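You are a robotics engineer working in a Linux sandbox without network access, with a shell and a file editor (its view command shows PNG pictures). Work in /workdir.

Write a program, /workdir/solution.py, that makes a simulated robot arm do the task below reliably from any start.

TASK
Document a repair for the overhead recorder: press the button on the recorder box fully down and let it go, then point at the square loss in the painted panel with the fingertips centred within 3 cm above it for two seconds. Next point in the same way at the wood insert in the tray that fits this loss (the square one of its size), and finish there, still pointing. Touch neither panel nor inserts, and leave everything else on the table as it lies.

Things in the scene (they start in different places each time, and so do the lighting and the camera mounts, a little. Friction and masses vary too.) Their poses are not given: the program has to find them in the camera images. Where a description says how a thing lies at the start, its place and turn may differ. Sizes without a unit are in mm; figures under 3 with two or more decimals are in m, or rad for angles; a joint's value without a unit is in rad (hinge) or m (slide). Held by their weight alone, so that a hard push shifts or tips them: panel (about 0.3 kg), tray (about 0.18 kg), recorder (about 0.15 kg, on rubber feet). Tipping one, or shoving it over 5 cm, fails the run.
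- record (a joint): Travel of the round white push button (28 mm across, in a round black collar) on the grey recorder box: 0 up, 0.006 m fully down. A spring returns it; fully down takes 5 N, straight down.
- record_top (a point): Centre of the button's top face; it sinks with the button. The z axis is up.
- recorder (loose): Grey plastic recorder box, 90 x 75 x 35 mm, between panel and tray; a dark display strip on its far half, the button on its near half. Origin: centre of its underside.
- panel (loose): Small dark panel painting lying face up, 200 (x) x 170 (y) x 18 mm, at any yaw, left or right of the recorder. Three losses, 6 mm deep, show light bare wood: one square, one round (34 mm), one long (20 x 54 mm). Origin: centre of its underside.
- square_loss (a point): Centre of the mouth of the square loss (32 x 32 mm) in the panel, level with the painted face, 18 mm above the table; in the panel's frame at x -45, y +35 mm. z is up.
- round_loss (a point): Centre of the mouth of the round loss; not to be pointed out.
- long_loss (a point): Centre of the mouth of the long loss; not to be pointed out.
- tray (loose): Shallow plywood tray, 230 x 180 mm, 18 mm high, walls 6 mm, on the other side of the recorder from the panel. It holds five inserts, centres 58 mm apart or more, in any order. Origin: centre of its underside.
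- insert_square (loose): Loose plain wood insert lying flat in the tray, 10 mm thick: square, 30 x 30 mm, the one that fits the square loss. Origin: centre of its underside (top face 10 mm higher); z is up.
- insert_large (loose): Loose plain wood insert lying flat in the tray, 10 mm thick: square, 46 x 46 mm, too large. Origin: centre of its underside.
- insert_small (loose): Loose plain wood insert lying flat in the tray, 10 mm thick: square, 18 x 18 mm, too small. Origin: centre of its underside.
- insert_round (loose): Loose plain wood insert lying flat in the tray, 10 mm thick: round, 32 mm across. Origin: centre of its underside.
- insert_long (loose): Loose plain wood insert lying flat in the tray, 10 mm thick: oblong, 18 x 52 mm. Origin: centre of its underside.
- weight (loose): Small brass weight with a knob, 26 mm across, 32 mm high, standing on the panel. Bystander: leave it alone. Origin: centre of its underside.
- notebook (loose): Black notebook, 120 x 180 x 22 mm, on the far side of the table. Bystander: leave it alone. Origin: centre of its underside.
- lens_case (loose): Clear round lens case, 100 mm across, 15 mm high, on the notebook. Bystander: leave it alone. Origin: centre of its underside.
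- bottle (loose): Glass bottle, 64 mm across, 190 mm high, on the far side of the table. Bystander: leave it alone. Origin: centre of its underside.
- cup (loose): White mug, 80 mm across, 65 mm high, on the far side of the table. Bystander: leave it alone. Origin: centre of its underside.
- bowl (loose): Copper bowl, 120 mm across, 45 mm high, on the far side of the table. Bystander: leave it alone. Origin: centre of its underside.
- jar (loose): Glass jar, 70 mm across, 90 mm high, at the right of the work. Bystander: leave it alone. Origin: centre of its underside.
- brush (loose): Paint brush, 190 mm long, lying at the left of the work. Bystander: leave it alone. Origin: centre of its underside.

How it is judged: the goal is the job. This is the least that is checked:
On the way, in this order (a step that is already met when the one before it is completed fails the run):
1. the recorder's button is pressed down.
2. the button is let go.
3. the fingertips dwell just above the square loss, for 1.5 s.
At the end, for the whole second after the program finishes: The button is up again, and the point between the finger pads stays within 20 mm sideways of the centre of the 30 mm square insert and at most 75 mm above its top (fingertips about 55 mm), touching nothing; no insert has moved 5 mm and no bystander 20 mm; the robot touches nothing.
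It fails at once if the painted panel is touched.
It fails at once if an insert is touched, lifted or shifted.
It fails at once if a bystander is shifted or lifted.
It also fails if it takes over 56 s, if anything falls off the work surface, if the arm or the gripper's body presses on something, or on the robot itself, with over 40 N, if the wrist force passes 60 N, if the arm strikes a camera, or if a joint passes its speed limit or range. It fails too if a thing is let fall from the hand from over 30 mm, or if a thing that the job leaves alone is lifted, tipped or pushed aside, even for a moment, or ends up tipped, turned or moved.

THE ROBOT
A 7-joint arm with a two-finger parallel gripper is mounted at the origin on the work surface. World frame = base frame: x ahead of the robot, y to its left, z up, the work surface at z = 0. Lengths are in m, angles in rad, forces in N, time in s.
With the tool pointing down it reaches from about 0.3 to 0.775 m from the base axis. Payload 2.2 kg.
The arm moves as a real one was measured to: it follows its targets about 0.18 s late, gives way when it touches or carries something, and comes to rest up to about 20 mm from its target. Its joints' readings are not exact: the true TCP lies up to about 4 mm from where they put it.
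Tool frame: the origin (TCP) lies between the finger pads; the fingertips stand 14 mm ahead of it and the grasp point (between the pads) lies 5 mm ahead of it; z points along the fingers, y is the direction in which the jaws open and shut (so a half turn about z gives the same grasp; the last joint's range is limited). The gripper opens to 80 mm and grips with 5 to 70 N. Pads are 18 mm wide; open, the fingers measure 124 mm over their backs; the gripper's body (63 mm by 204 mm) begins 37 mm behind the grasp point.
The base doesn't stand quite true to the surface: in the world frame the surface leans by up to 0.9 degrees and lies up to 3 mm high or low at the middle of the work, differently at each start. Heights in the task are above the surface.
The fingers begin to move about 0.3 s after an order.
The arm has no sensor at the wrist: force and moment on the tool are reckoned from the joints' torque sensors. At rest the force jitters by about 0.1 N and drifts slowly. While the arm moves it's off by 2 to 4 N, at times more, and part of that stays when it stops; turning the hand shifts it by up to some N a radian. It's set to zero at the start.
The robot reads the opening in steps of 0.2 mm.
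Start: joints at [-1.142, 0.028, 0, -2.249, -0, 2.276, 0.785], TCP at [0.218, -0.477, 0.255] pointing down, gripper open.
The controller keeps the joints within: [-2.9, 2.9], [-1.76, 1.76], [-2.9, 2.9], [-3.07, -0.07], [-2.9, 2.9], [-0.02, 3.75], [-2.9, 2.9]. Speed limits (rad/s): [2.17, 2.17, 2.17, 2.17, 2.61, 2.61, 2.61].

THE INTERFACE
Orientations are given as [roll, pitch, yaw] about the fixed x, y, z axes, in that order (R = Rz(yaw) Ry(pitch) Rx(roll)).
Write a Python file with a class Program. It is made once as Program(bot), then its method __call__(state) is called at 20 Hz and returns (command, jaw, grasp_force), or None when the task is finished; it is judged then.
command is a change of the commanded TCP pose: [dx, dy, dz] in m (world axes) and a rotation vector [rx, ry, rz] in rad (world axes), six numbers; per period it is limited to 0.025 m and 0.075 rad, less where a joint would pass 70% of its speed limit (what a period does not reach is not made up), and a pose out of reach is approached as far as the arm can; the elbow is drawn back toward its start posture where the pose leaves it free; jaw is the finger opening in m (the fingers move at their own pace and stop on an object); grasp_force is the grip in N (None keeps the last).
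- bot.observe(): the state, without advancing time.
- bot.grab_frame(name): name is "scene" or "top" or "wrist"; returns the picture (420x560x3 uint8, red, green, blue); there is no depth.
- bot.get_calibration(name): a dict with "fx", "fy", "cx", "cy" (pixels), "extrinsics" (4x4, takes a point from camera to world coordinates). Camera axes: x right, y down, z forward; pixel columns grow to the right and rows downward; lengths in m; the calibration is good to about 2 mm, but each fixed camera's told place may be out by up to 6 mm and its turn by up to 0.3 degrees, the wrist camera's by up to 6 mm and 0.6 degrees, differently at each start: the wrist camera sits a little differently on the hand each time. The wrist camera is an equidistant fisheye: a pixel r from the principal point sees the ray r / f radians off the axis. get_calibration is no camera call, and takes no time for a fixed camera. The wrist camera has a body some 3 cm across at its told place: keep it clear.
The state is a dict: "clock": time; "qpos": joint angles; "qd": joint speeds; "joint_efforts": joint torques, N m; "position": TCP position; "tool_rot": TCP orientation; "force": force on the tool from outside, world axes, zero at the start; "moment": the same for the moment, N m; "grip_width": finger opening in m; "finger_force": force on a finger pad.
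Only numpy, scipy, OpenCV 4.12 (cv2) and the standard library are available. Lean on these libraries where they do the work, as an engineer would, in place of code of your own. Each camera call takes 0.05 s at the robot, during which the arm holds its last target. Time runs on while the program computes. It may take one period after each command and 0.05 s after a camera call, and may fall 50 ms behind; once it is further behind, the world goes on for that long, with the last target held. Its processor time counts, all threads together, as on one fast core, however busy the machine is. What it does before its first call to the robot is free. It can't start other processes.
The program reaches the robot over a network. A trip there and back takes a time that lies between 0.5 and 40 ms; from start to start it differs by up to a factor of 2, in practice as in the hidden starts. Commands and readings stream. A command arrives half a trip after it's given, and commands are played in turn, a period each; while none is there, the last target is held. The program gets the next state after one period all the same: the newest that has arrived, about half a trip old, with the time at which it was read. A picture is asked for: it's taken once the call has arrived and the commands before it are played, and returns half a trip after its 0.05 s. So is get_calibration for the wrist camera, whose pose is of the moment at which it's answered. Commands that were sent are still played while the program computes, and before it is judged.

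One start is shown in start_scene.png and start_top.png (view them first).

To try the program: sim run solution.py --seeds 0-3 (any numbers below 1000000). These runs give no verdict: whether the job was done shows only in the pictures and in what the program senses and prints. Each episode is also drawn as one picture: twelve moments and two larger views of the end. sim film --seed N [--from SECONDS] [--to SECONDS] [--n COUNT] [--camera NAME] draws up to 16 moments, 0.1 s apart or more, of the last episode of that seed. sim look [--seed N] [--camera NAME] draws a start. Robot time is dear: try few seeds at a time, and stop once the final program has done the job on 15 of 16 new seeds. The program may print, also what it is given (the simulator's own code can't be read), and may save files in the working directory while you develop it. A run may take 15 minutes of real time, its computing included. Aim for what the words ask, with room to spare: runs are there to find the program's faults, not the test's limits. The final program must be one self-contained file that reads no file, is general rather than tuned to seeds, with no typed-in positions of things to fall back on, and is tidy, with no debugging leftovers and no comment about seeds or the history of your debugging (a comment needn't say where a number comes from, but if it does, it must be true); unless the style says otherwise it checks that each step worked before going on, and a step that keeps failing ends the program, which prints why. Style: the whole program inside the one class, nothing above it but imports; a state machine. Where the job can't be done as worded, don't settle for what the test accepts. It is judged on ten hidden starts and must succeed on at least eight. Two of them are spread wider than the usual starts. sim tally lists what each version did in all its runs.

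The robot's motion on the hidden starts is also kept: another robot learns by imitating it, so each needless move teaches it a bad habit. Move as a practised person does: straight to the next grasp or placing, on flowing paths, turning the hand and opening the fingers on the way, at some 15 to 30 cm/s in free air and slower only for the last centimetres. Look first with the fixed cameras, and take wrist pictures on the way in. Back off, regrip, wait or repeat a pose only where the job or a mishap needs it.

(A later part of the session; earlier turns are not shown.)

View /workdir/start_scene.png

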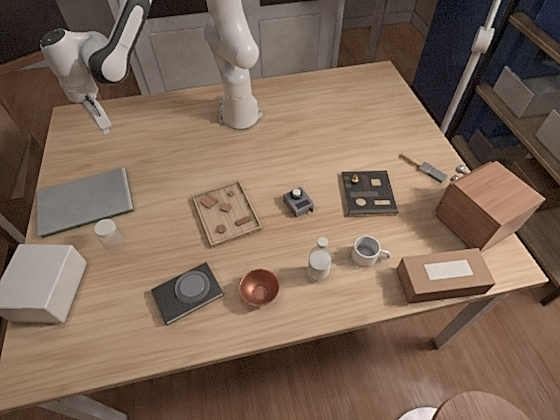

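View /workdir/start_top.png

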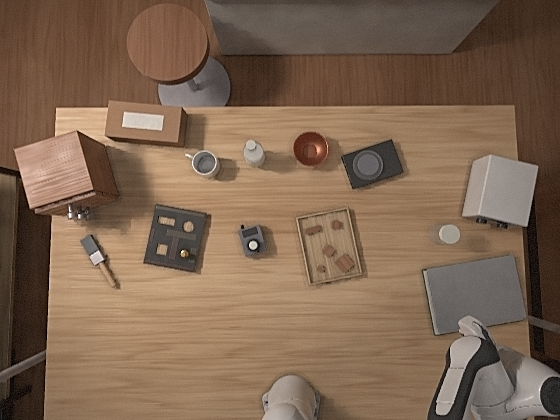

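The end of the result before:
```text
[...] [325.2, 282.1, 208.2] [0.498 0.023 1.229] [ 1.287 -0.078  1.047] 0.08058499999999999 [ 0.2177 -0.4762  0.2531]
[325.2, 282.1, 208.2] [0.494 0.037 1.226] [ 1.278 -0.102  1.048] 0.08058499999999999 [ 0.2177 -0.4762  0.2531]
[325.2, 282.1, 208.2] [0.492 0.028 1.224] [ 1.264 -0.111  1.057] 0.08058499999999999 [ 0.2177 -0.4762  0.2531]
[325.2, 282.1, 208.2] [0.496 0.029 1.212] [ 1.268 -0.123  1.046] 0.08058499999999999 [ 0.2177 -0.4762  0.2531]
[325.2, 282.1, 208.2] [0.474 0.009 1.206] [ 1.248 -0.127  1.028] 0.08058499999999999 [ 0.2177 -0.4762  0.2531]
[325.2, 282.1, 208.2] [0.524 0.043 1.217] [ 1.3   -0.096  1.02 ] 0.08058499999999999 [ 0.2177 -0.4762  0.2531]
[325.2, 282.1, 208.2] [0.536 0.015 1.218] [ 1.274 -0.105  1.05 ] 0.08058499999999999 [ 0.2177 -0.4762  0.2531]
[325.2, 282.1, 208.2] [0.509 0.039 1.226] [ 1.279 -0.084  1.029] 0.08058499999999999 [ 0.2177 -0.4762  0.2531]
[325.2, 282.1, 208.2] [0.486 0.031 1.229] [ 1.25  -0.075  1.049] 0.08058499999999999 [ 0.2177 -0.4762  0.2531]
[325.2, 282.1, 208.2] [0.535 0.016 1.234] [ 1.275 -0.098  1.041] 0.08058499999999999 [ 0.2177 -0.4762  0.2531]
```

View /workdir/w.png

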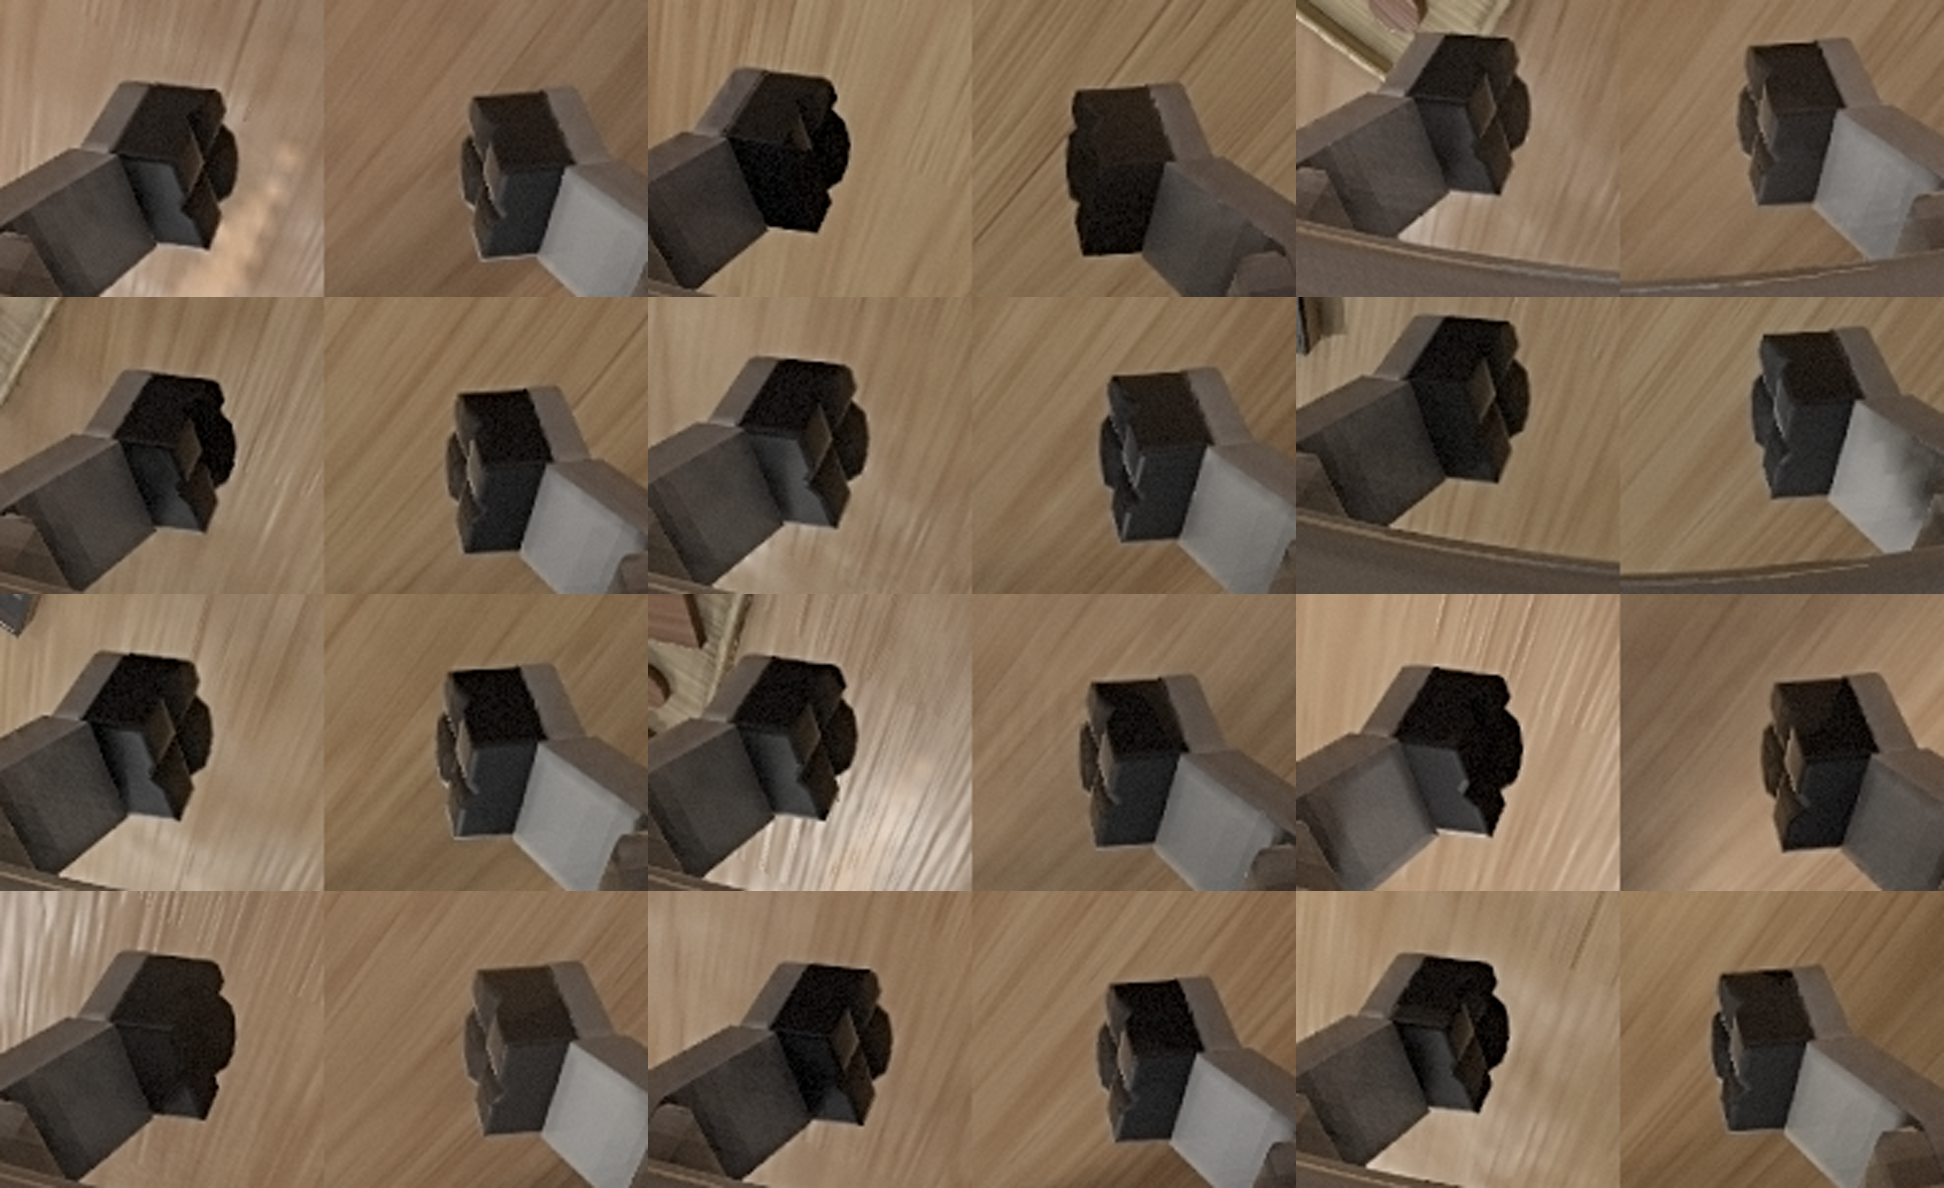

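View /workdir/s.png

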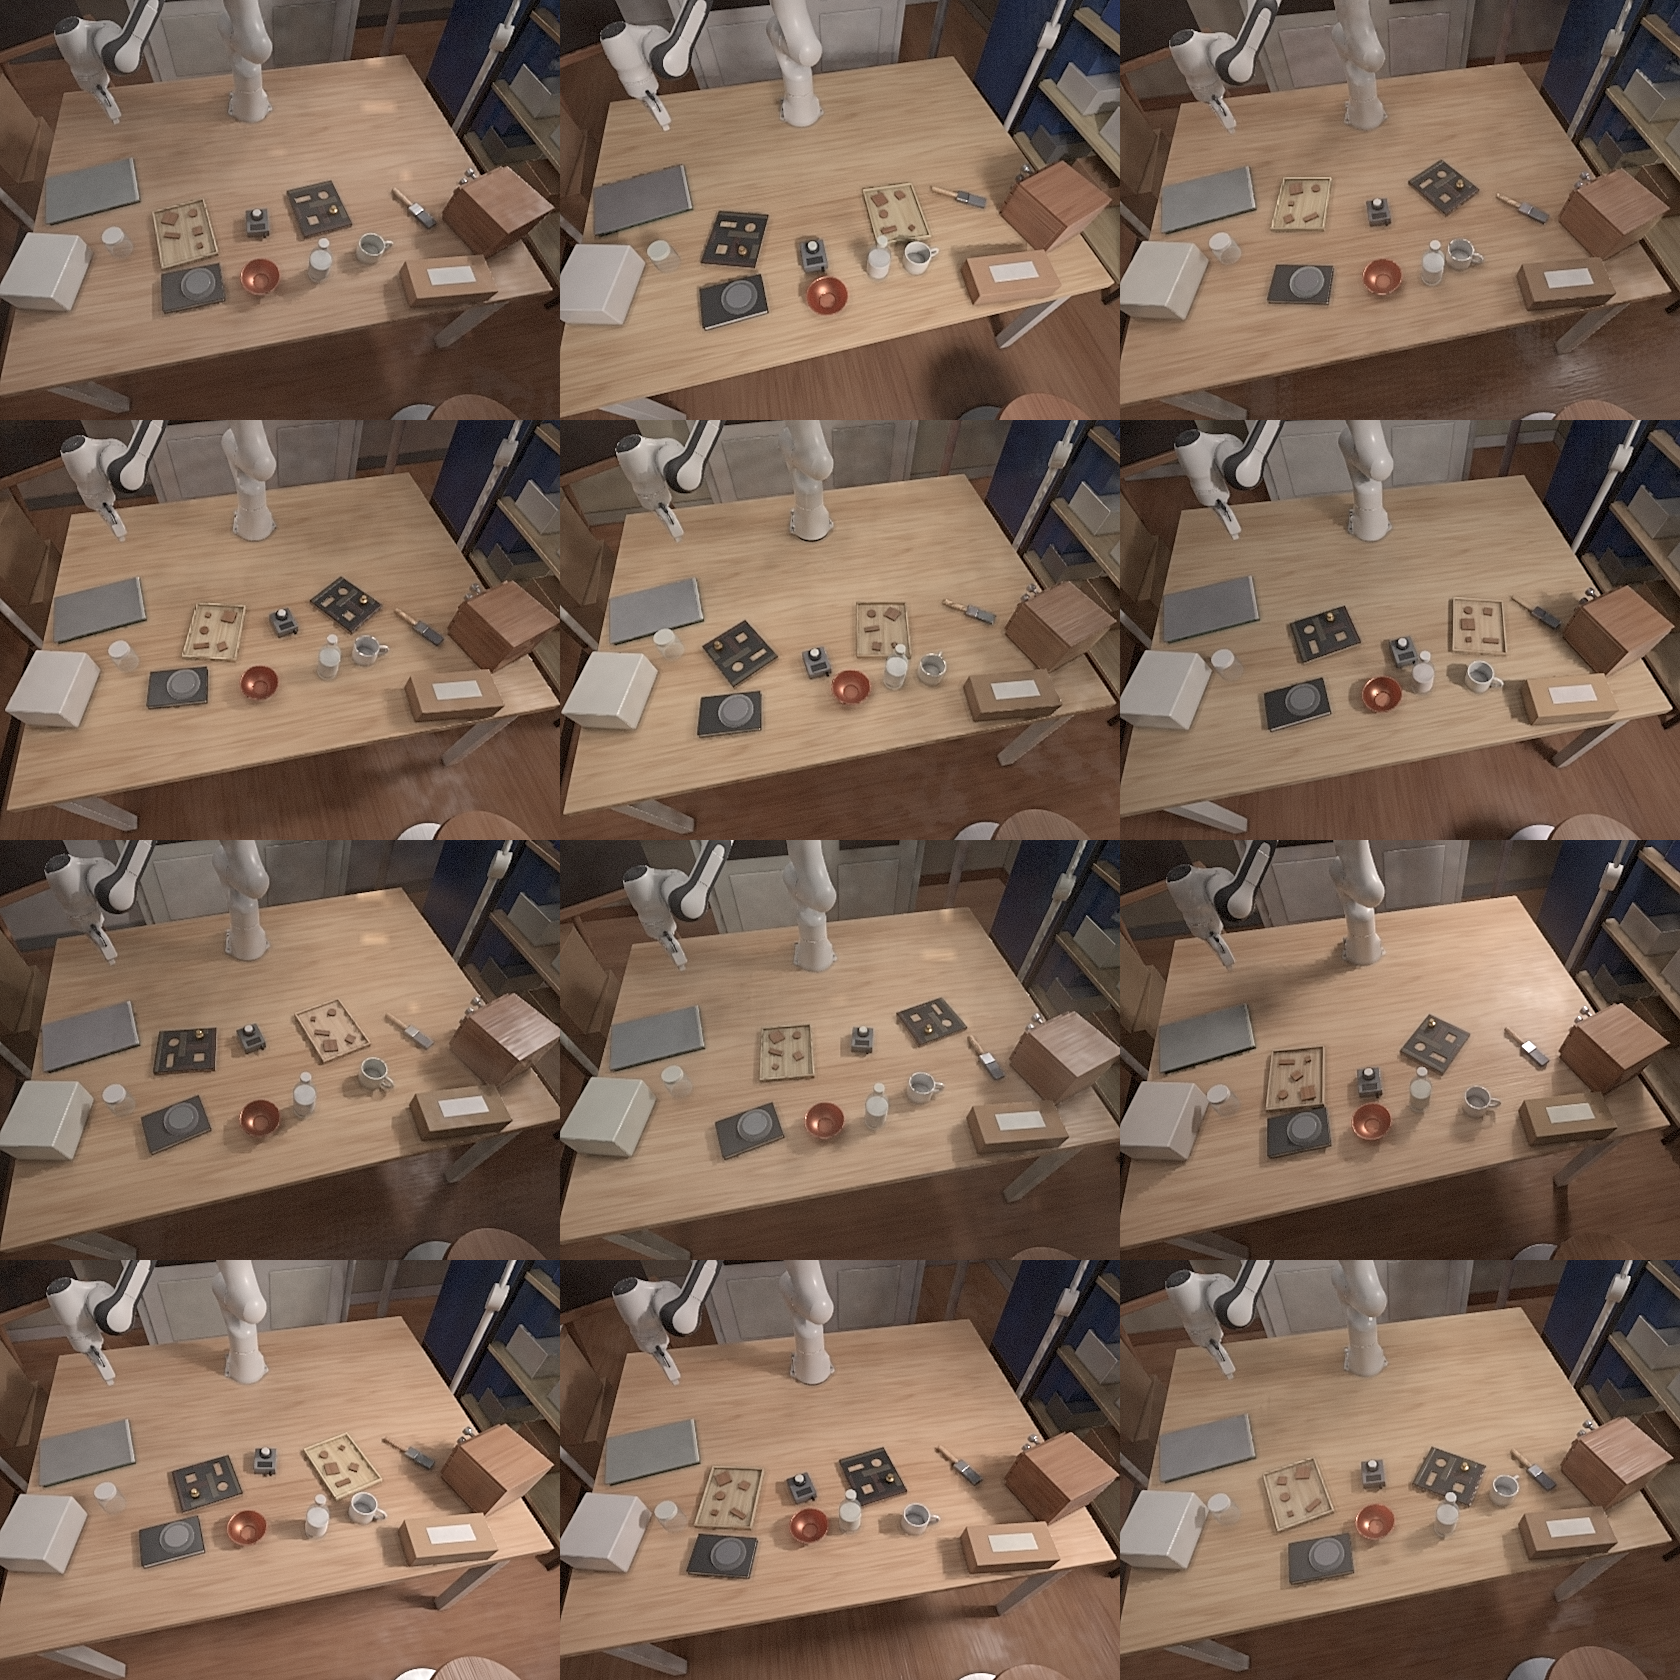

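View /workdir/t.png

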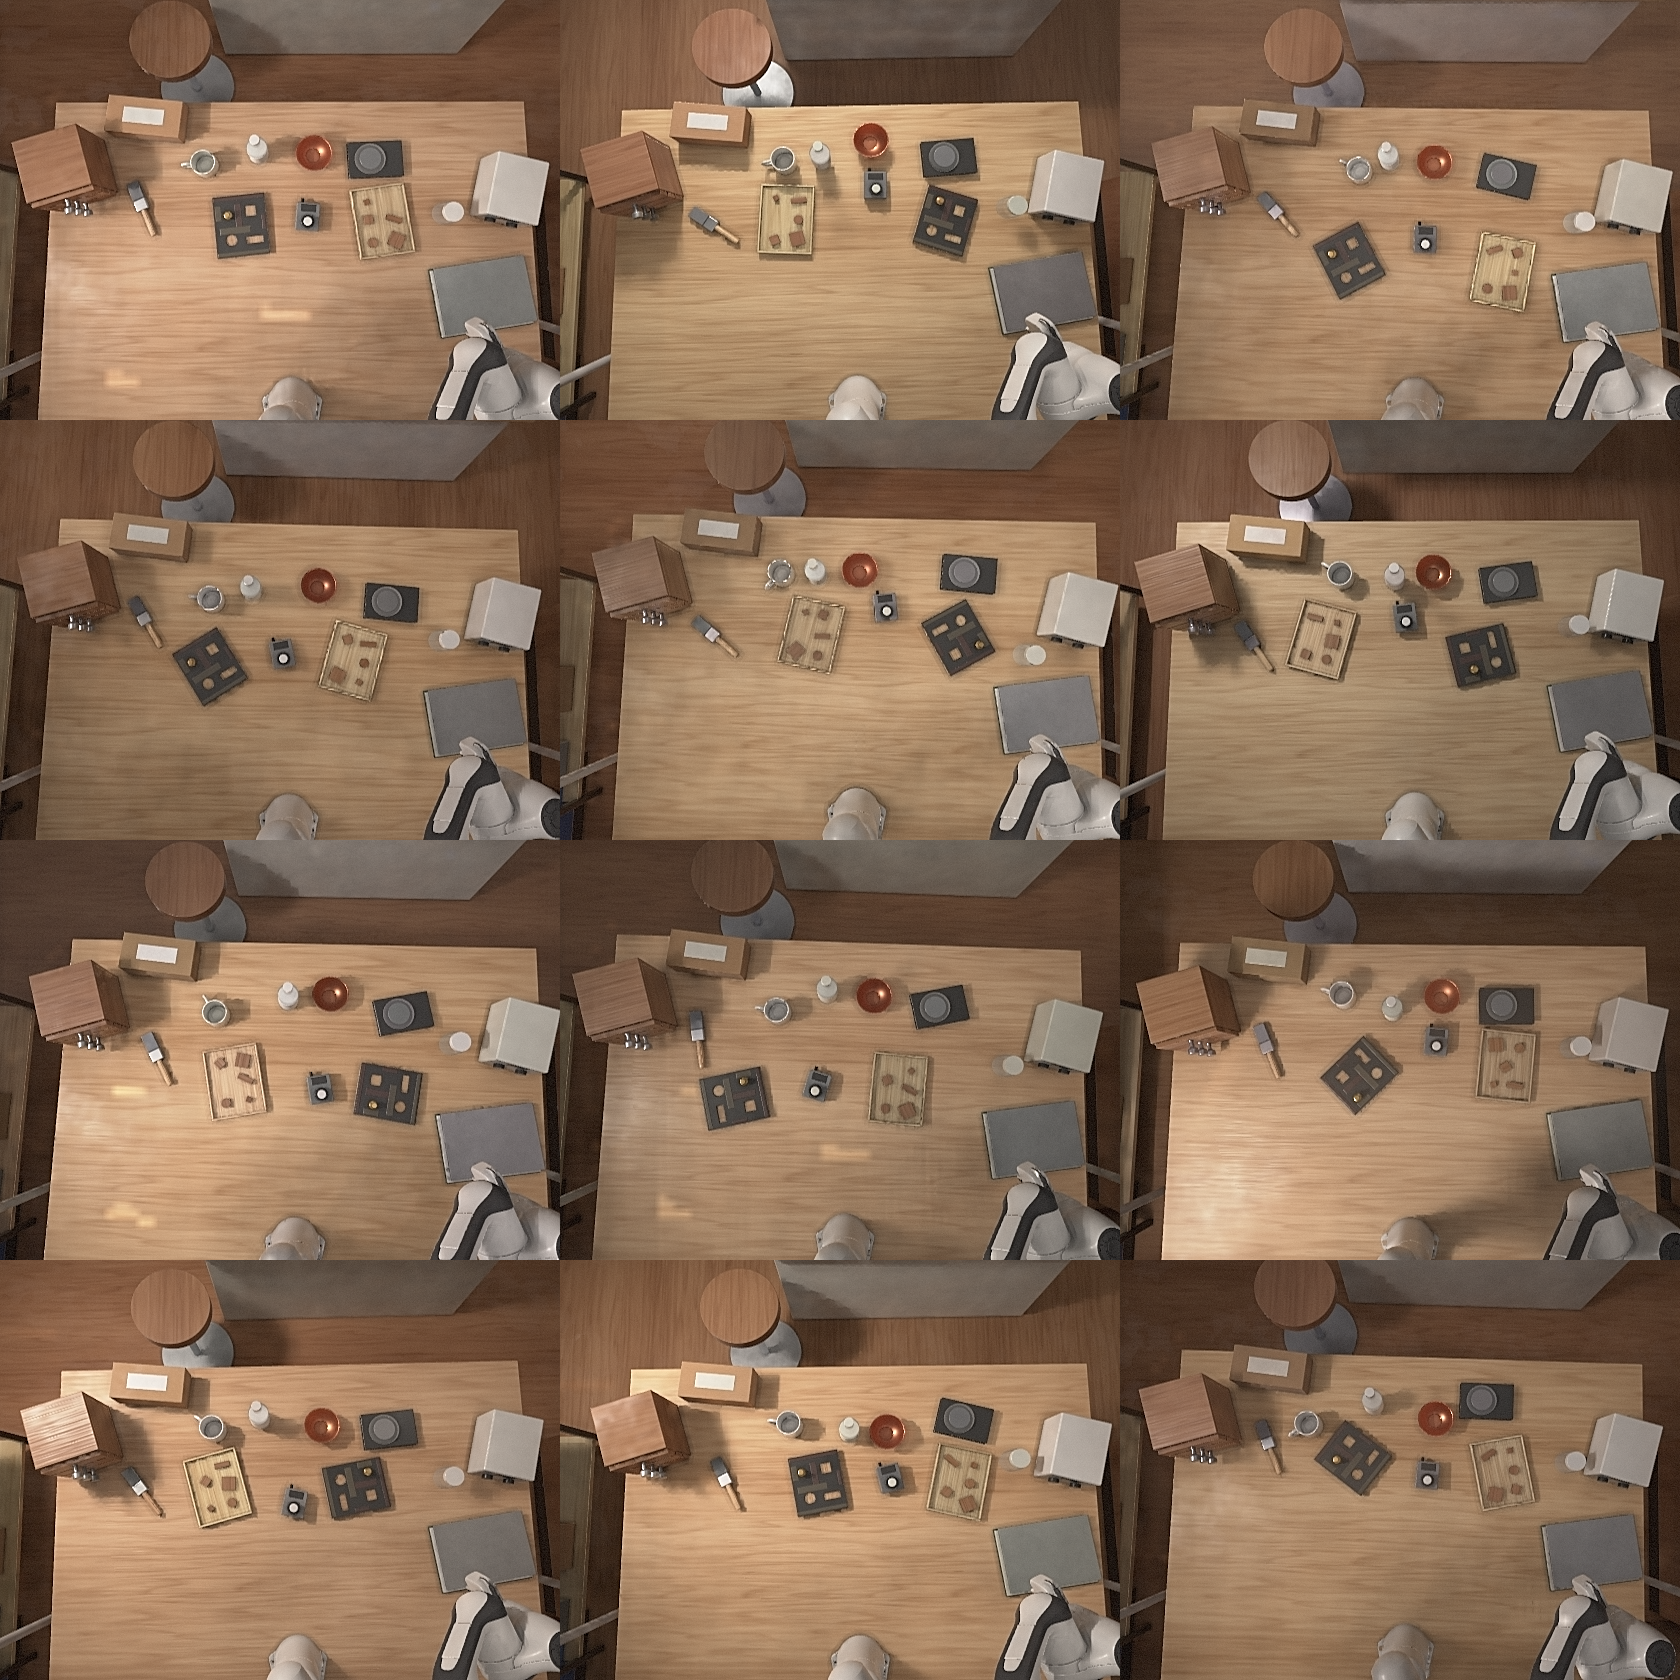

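```bash
cd /workdir; cat > lib.py <<'E'
import pickle,glob,cv2,numpy as np
from scipy.spatial.transform import Rotation as R
np.set_printoptions(precision=4,suppress=True,linewidth=160)
fs=sorted(glob.glob('d/p*.pkl'),key=lambda f:int(f[3:].split('_')[0]))
D=[pickle.load(open(f,'rb')) for f in fs]
def proj(c,P,fish=False):
    T=c['extrinsics'];p=(P-T[:3,3])@T[:3,:3]
    if fish:
        r=np.hypot(p[...,0],p[...,1]);k=np.arctan2(r,p[...,2])/r
    else: k=1/p[...,2]
    return np.stack([p[...,0]*k*c['fx']+c['cx'],p[...,1]*k*c['fy']+c['cy']],-1).astype('f4')
def patch(img,c,ctr,half,s,yaw=0,fish=False):
    a=np.arange(-half,half+s/2,s);X,Y=np.meshgrid(a,a)
    P=np.stack([X,Y,X*0],-1)@R.from_euler('z',yaw).as_matrix().T+ctr
    return cv2.remap(img,proj(c,P,fish),None,cv2.INTER_CUBIC)
def grid(o,n): 
    o=list(o)+[o[0]*0]*(-len(o)%n)
    return np.vstack([np.hstack(o[i:i+n]) for i in range(0,len(o),n)])[...,::-1]
E
cat > v3.py <<'E'
from lib import *
acc=[]
for d in D:
    c0=np.array([.55,0,.018]);o=patch(*d['top'],c0,.5,.002)
    m=cv2.morphologyEx((o[...,0]<0.6*np.median(o[...,0])).astype('u1'),cv2.MORPH_OPEN,np.ones((3,3)))
    for k in cv2.findContours(m,cv2.RETR_EXTERNAL,1)[0]:
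        (x,y),(w,h),a=cv2.minAreaRect(k)
        if w<h:w,h,a=h,w,a+90
        if abs(w-101)<6 and abs(h-86)<6:
            ps=[patch(*d['top'],c0+[(x-250)*.002,(y-250)*.002,0],.125,.0005,np.radians(a+t)) for t in(0,180)]
            ps.sort(key=lambda p:-p[300:340,140:180,2].mean()-0*p[0,0,0]+2*p[140:190,140:190,2].mean())
            acc.append(ps[0])
print(len(acc))
cv2.imwrite('o.png',grid(acc[:7]+[np.median(acc,0).astype('u1')],4))
o=[]
for d in D[:6]:
    st=d['st'];T=np.eye(4);T[:3,:3]=R.from_euler('xyz',st['tool_rot']).as_matrix();T[:3,3]=st['position']
    c=dict(d['wrist'][1]);c['extrinsics']=np.linalg.inv(T)@c['extrinsics']
    im=cv2.resize(d['wrist'][0],None,fx=4,fy=4,interpolation=cv2.INTER_CUBIC)
    for s in(1,-1):
        for x in(9,-9):
            for y in (40.3,52):
                for z in(14,-4):
                    u=proj(c,np.array([x,s*y,z])/1e3,True)*4+1.5
                    cv2.circle(im,tuple(int(v) for v in u),3,(255,0,0) if z>0 else (0,255,0),-1)
    o.append(np.hstack([im[1120:1560,320:720],im[1120:1560,1280:1680]]))
cv2.imwrite('w.png',grid(o,2))
E
python3 v3.py
```

View /workdir/o.png

View /workdir/w.png

```text
10
```

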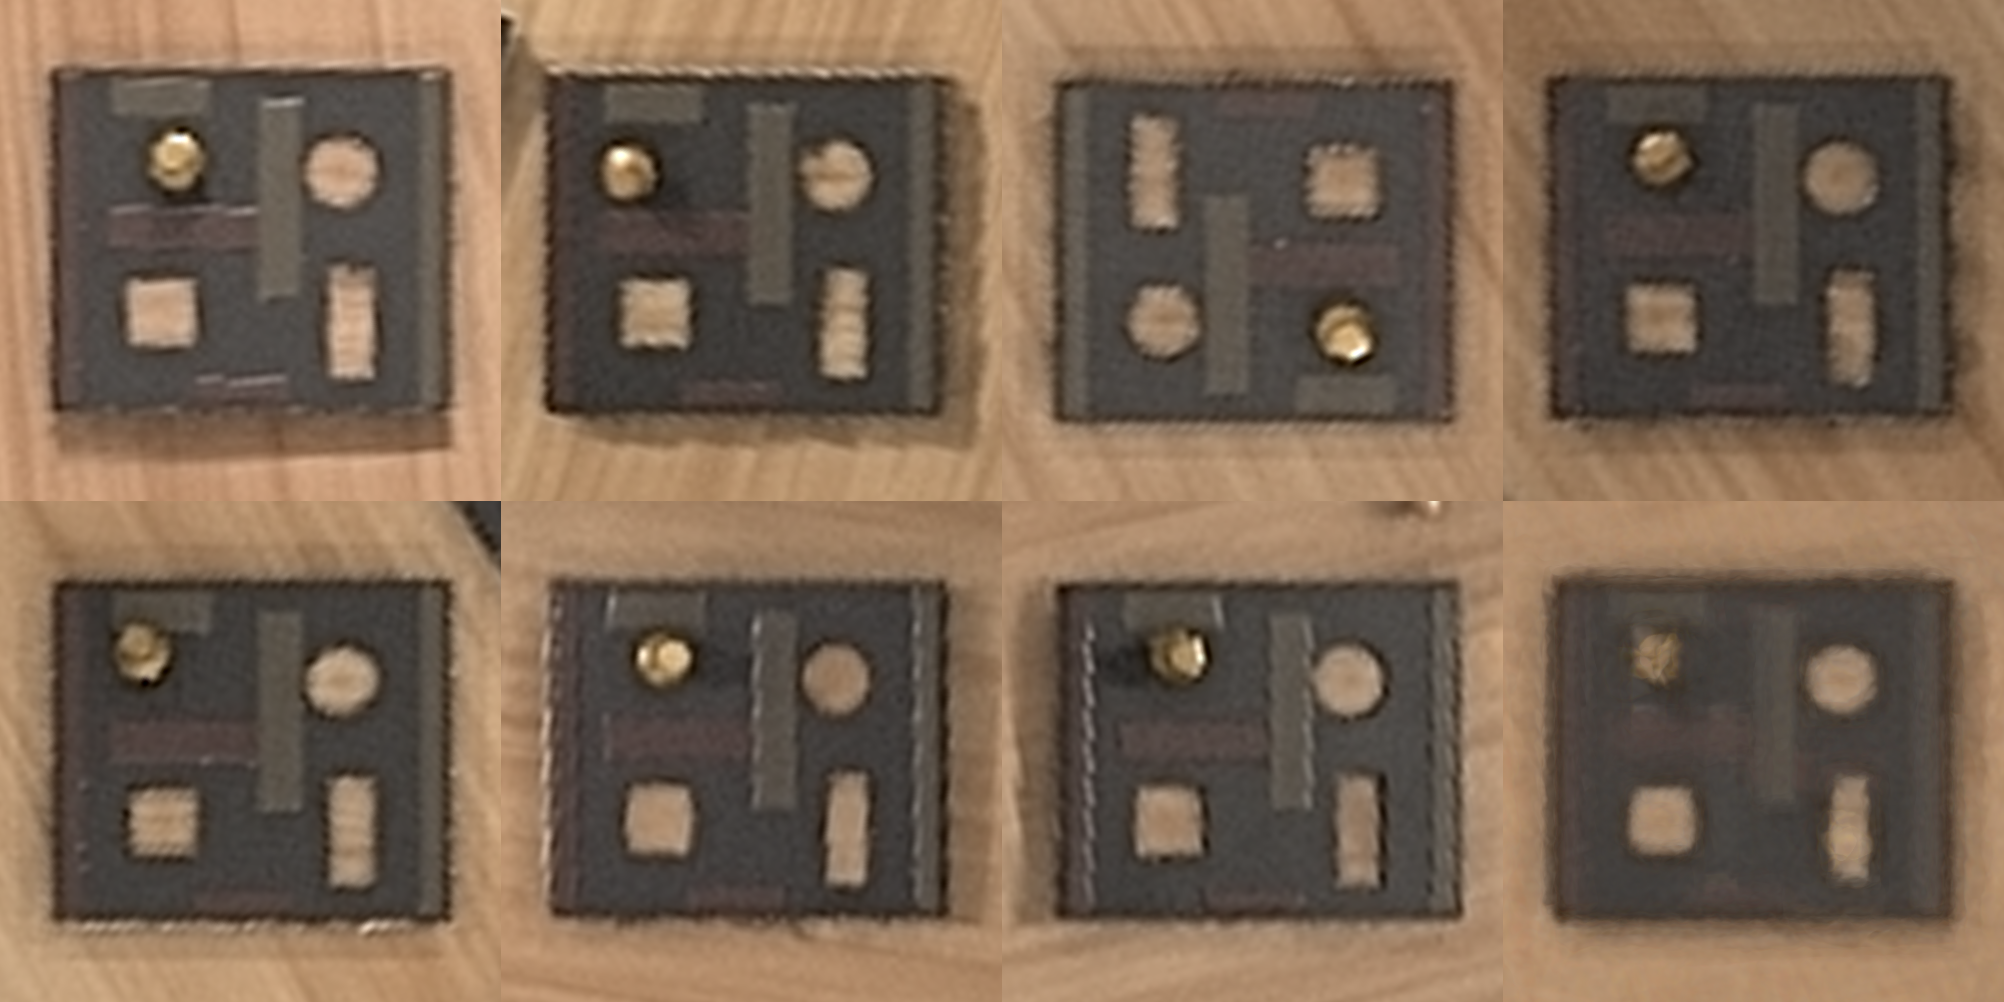

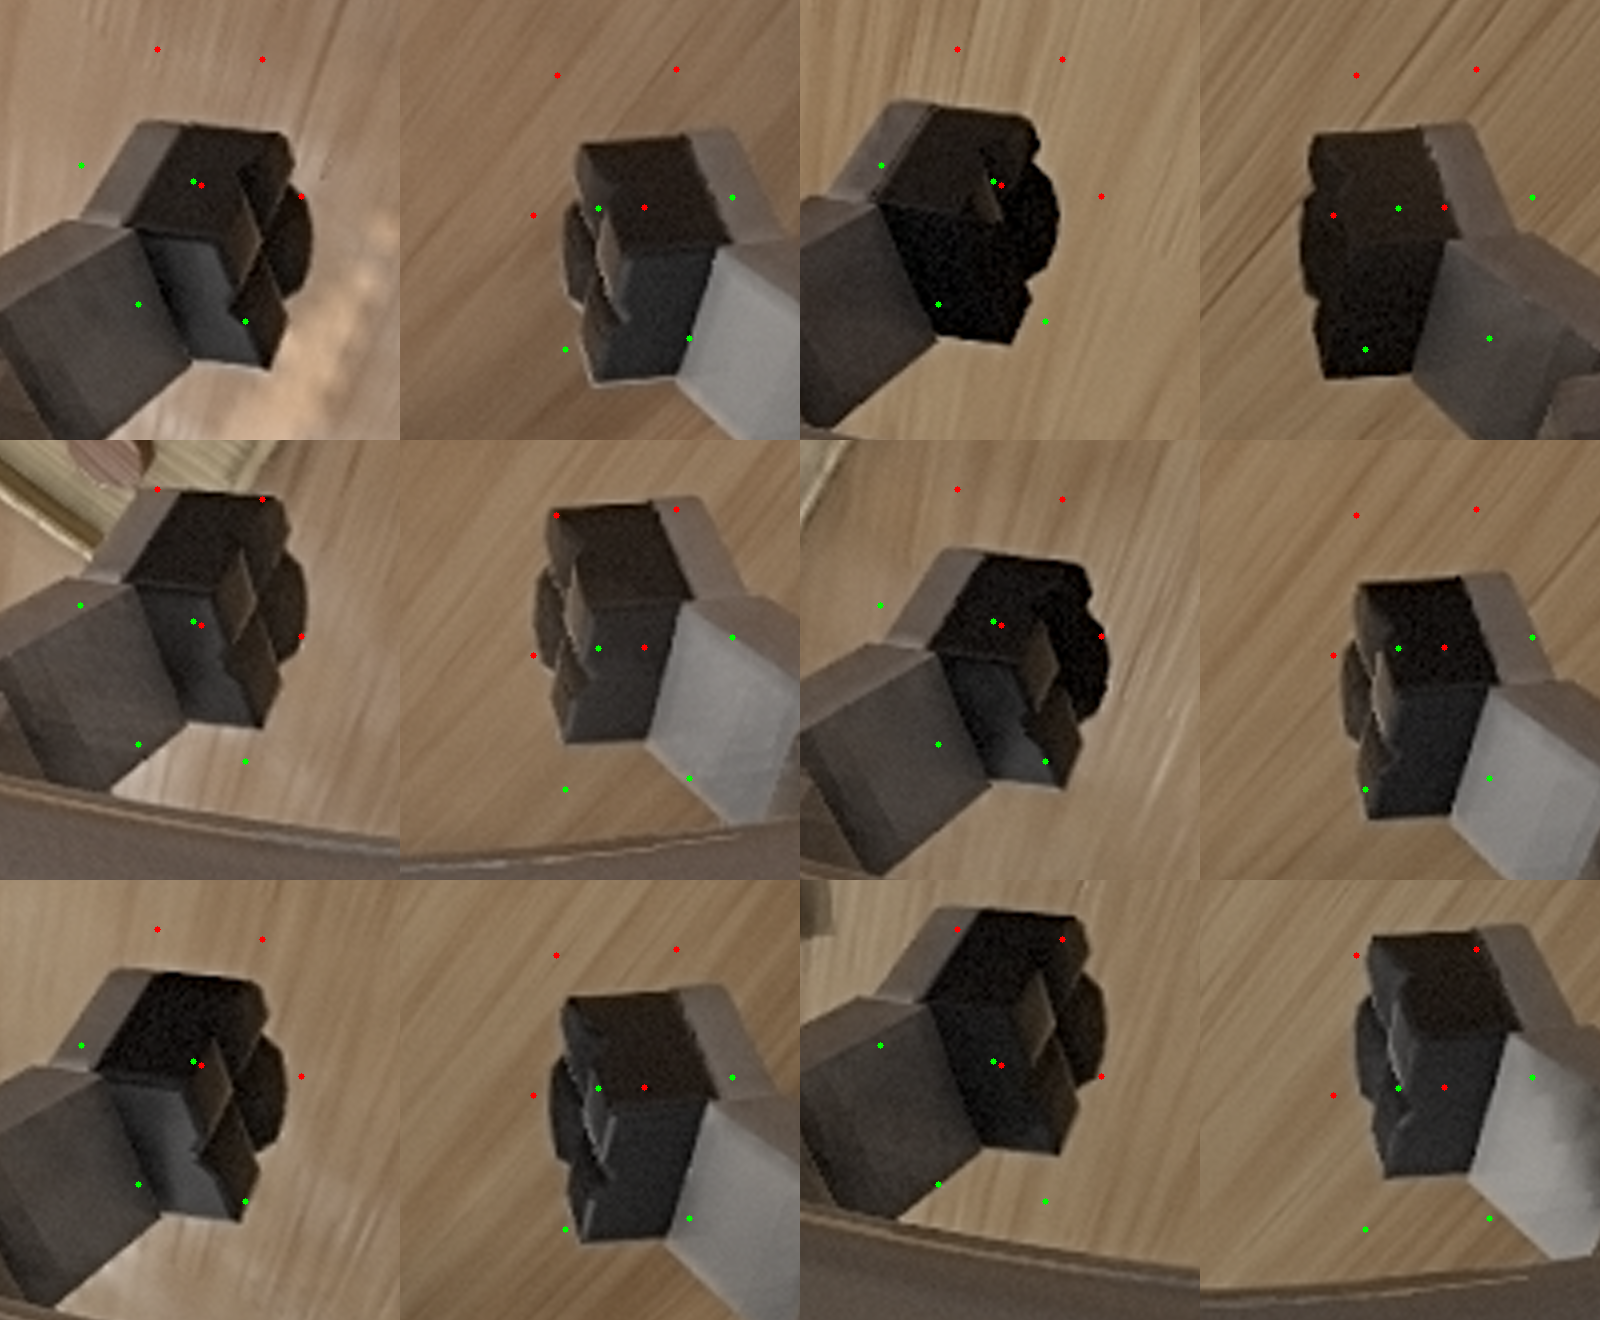

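```bash
cd /workdir; cat > v4.py <<'E'
from lib import *
from scipy.optimize import minimize
def cam(d):
    st=d['st'];T=np.eye(4);T[:3,:3]=R.from_euler('xyz',st['tool_rot']).as_matrix();T[:3,3]=st['position']
    c=dict(d['wrist'][1]);c['extrinsics']=np.linalg.inv(T)@c['extrinsics'];return c
def edges(g):
    zt,zb,yb,yi=g
    S=np.array([[[9,49,zt],[9,42,zt]],[[-1,yb,11],[-5,yb,8]],[[-9,yi,0],[-9,yi,zb+1]],[[-9,42,zb],[-9,48,zb]]])/1e3
    return np.concatenate([S,S[:,::-1]*[1,-1,1]])
def fit(d,g):
    c=cam(d);S=edges(g);P=np.linspace(S[:,0],S[:,1],5,axis=1).reshape(-1,3)
    t=np.diff(proj(c,S,True),axis=1)[:,0];t/=np.linalg.norm(t,axis=1)[:,None]
    n=np.repeat(t[:,::-1]*np.float32([-1,1]),5,0)
    I=cv2.GaussianBlur(np.log(d['wrist'][0][...,0].astype('f4')+25),(0,0),.7)
    b=np.zeros(3)
    for h,s in((.008,.001),(.001,.00025)):
        a=np.arange(-h,h+s/2,s);G=np.stack(np.meshgrid(a,a,a),-1).reshape(-1,3)+b
        u=proj(c,P-G[:,None],True)
        sc=(cv2.remap(I,u-1.5*n,None,1)-cv2.remap(I,u+1.5*n,None,1)).mean(1)*SG
        b=G[sc.argmax()]
    return b,sc.max(),proj(c,P-b,True)
g=np.array([12,-4,39.8,41.])
for SG in(1,-1): print(SG,fit(D[0],g)[:2])
SG=1 if (globals().update(SG=1) or fit(D[0],g)[1])>(globals().update(SG=-1) or fit(D[0],g)[1]) else -1
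for it in range(2):
  for i in range(1,4):
    vs=g[i]+np.arange(-2,2.1,.5);ss=[]
    for v in vs:
        g[i]=v;ss.append(np.mean([fit(d,g)[1] for d in D[:6]]))
    g[i]=vs[np.argmax(ss)]
  print(g)
r=[fit(d,g) for d in D]
for x in r:print(x[0]*1e3,x[1])
print(np.mean([x[0] for x in r],0)*1e3)
o=[]
for d,x in zip(D[:6],r):
    im=cv2.resize(d['wrist'][0],None,fx=4,fy=4,interpolation=cv2.INTER_CUBIC)
    for u in x[2]:cv2.circle(im,tuple(int(v*4+1.5) for v in u),2,(255,0,0),-1)
    o.append(np.hstack([im[1120:1560,320:720],im[1120:1560,1280:1680]]))
cv2.imwrite('w.png',grid(o,2))
E
python3 v4.py
```

View /workdir/w.png

```text
1 (array([-0.0057, -0.0023, -0.0027]), np.float32(0.11139872))
-1 (array([ 0.005 , -0.0025,  0.002 ]), np.float32(0.58258873))
[12.  -2.5 38.8 41. ]
[12.  -2.  38.8 41. ]
[ 4.   -2.75  3.75] 0.70882267
[3.5  3.75 2.5 ] 1.1072135
[ 0.   -0.75 -3.  ] 0.6955646
[ 5.  -1.   1.5] 0.9012392
[ 0.   -0.75  4.25] 0.8272939
[-3.   -1.75 -1.5 ] 0.84239197
[0.75 1.   3.  ] 0.8938503
[2. 2. 3.] 0.89692914
[ 0.75 -2.25  5.75] 1.1434228
[ 1.   -2.75  3.  ] 0.7732388
[ 5.5  -2.    0.25] 0.90905225
[ 4.75  3.25 -1.  ] 0.9986989
[ 2.0208 -0.3333  1.7917]
/workdir/v4.py:12: RuntimeWarning: invalid value encountered in divide
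  t=np.diff(proj(c,S,True),axis=1)[:,0];t/=np.linalg.norm(t,axis=1)[:,None]
```

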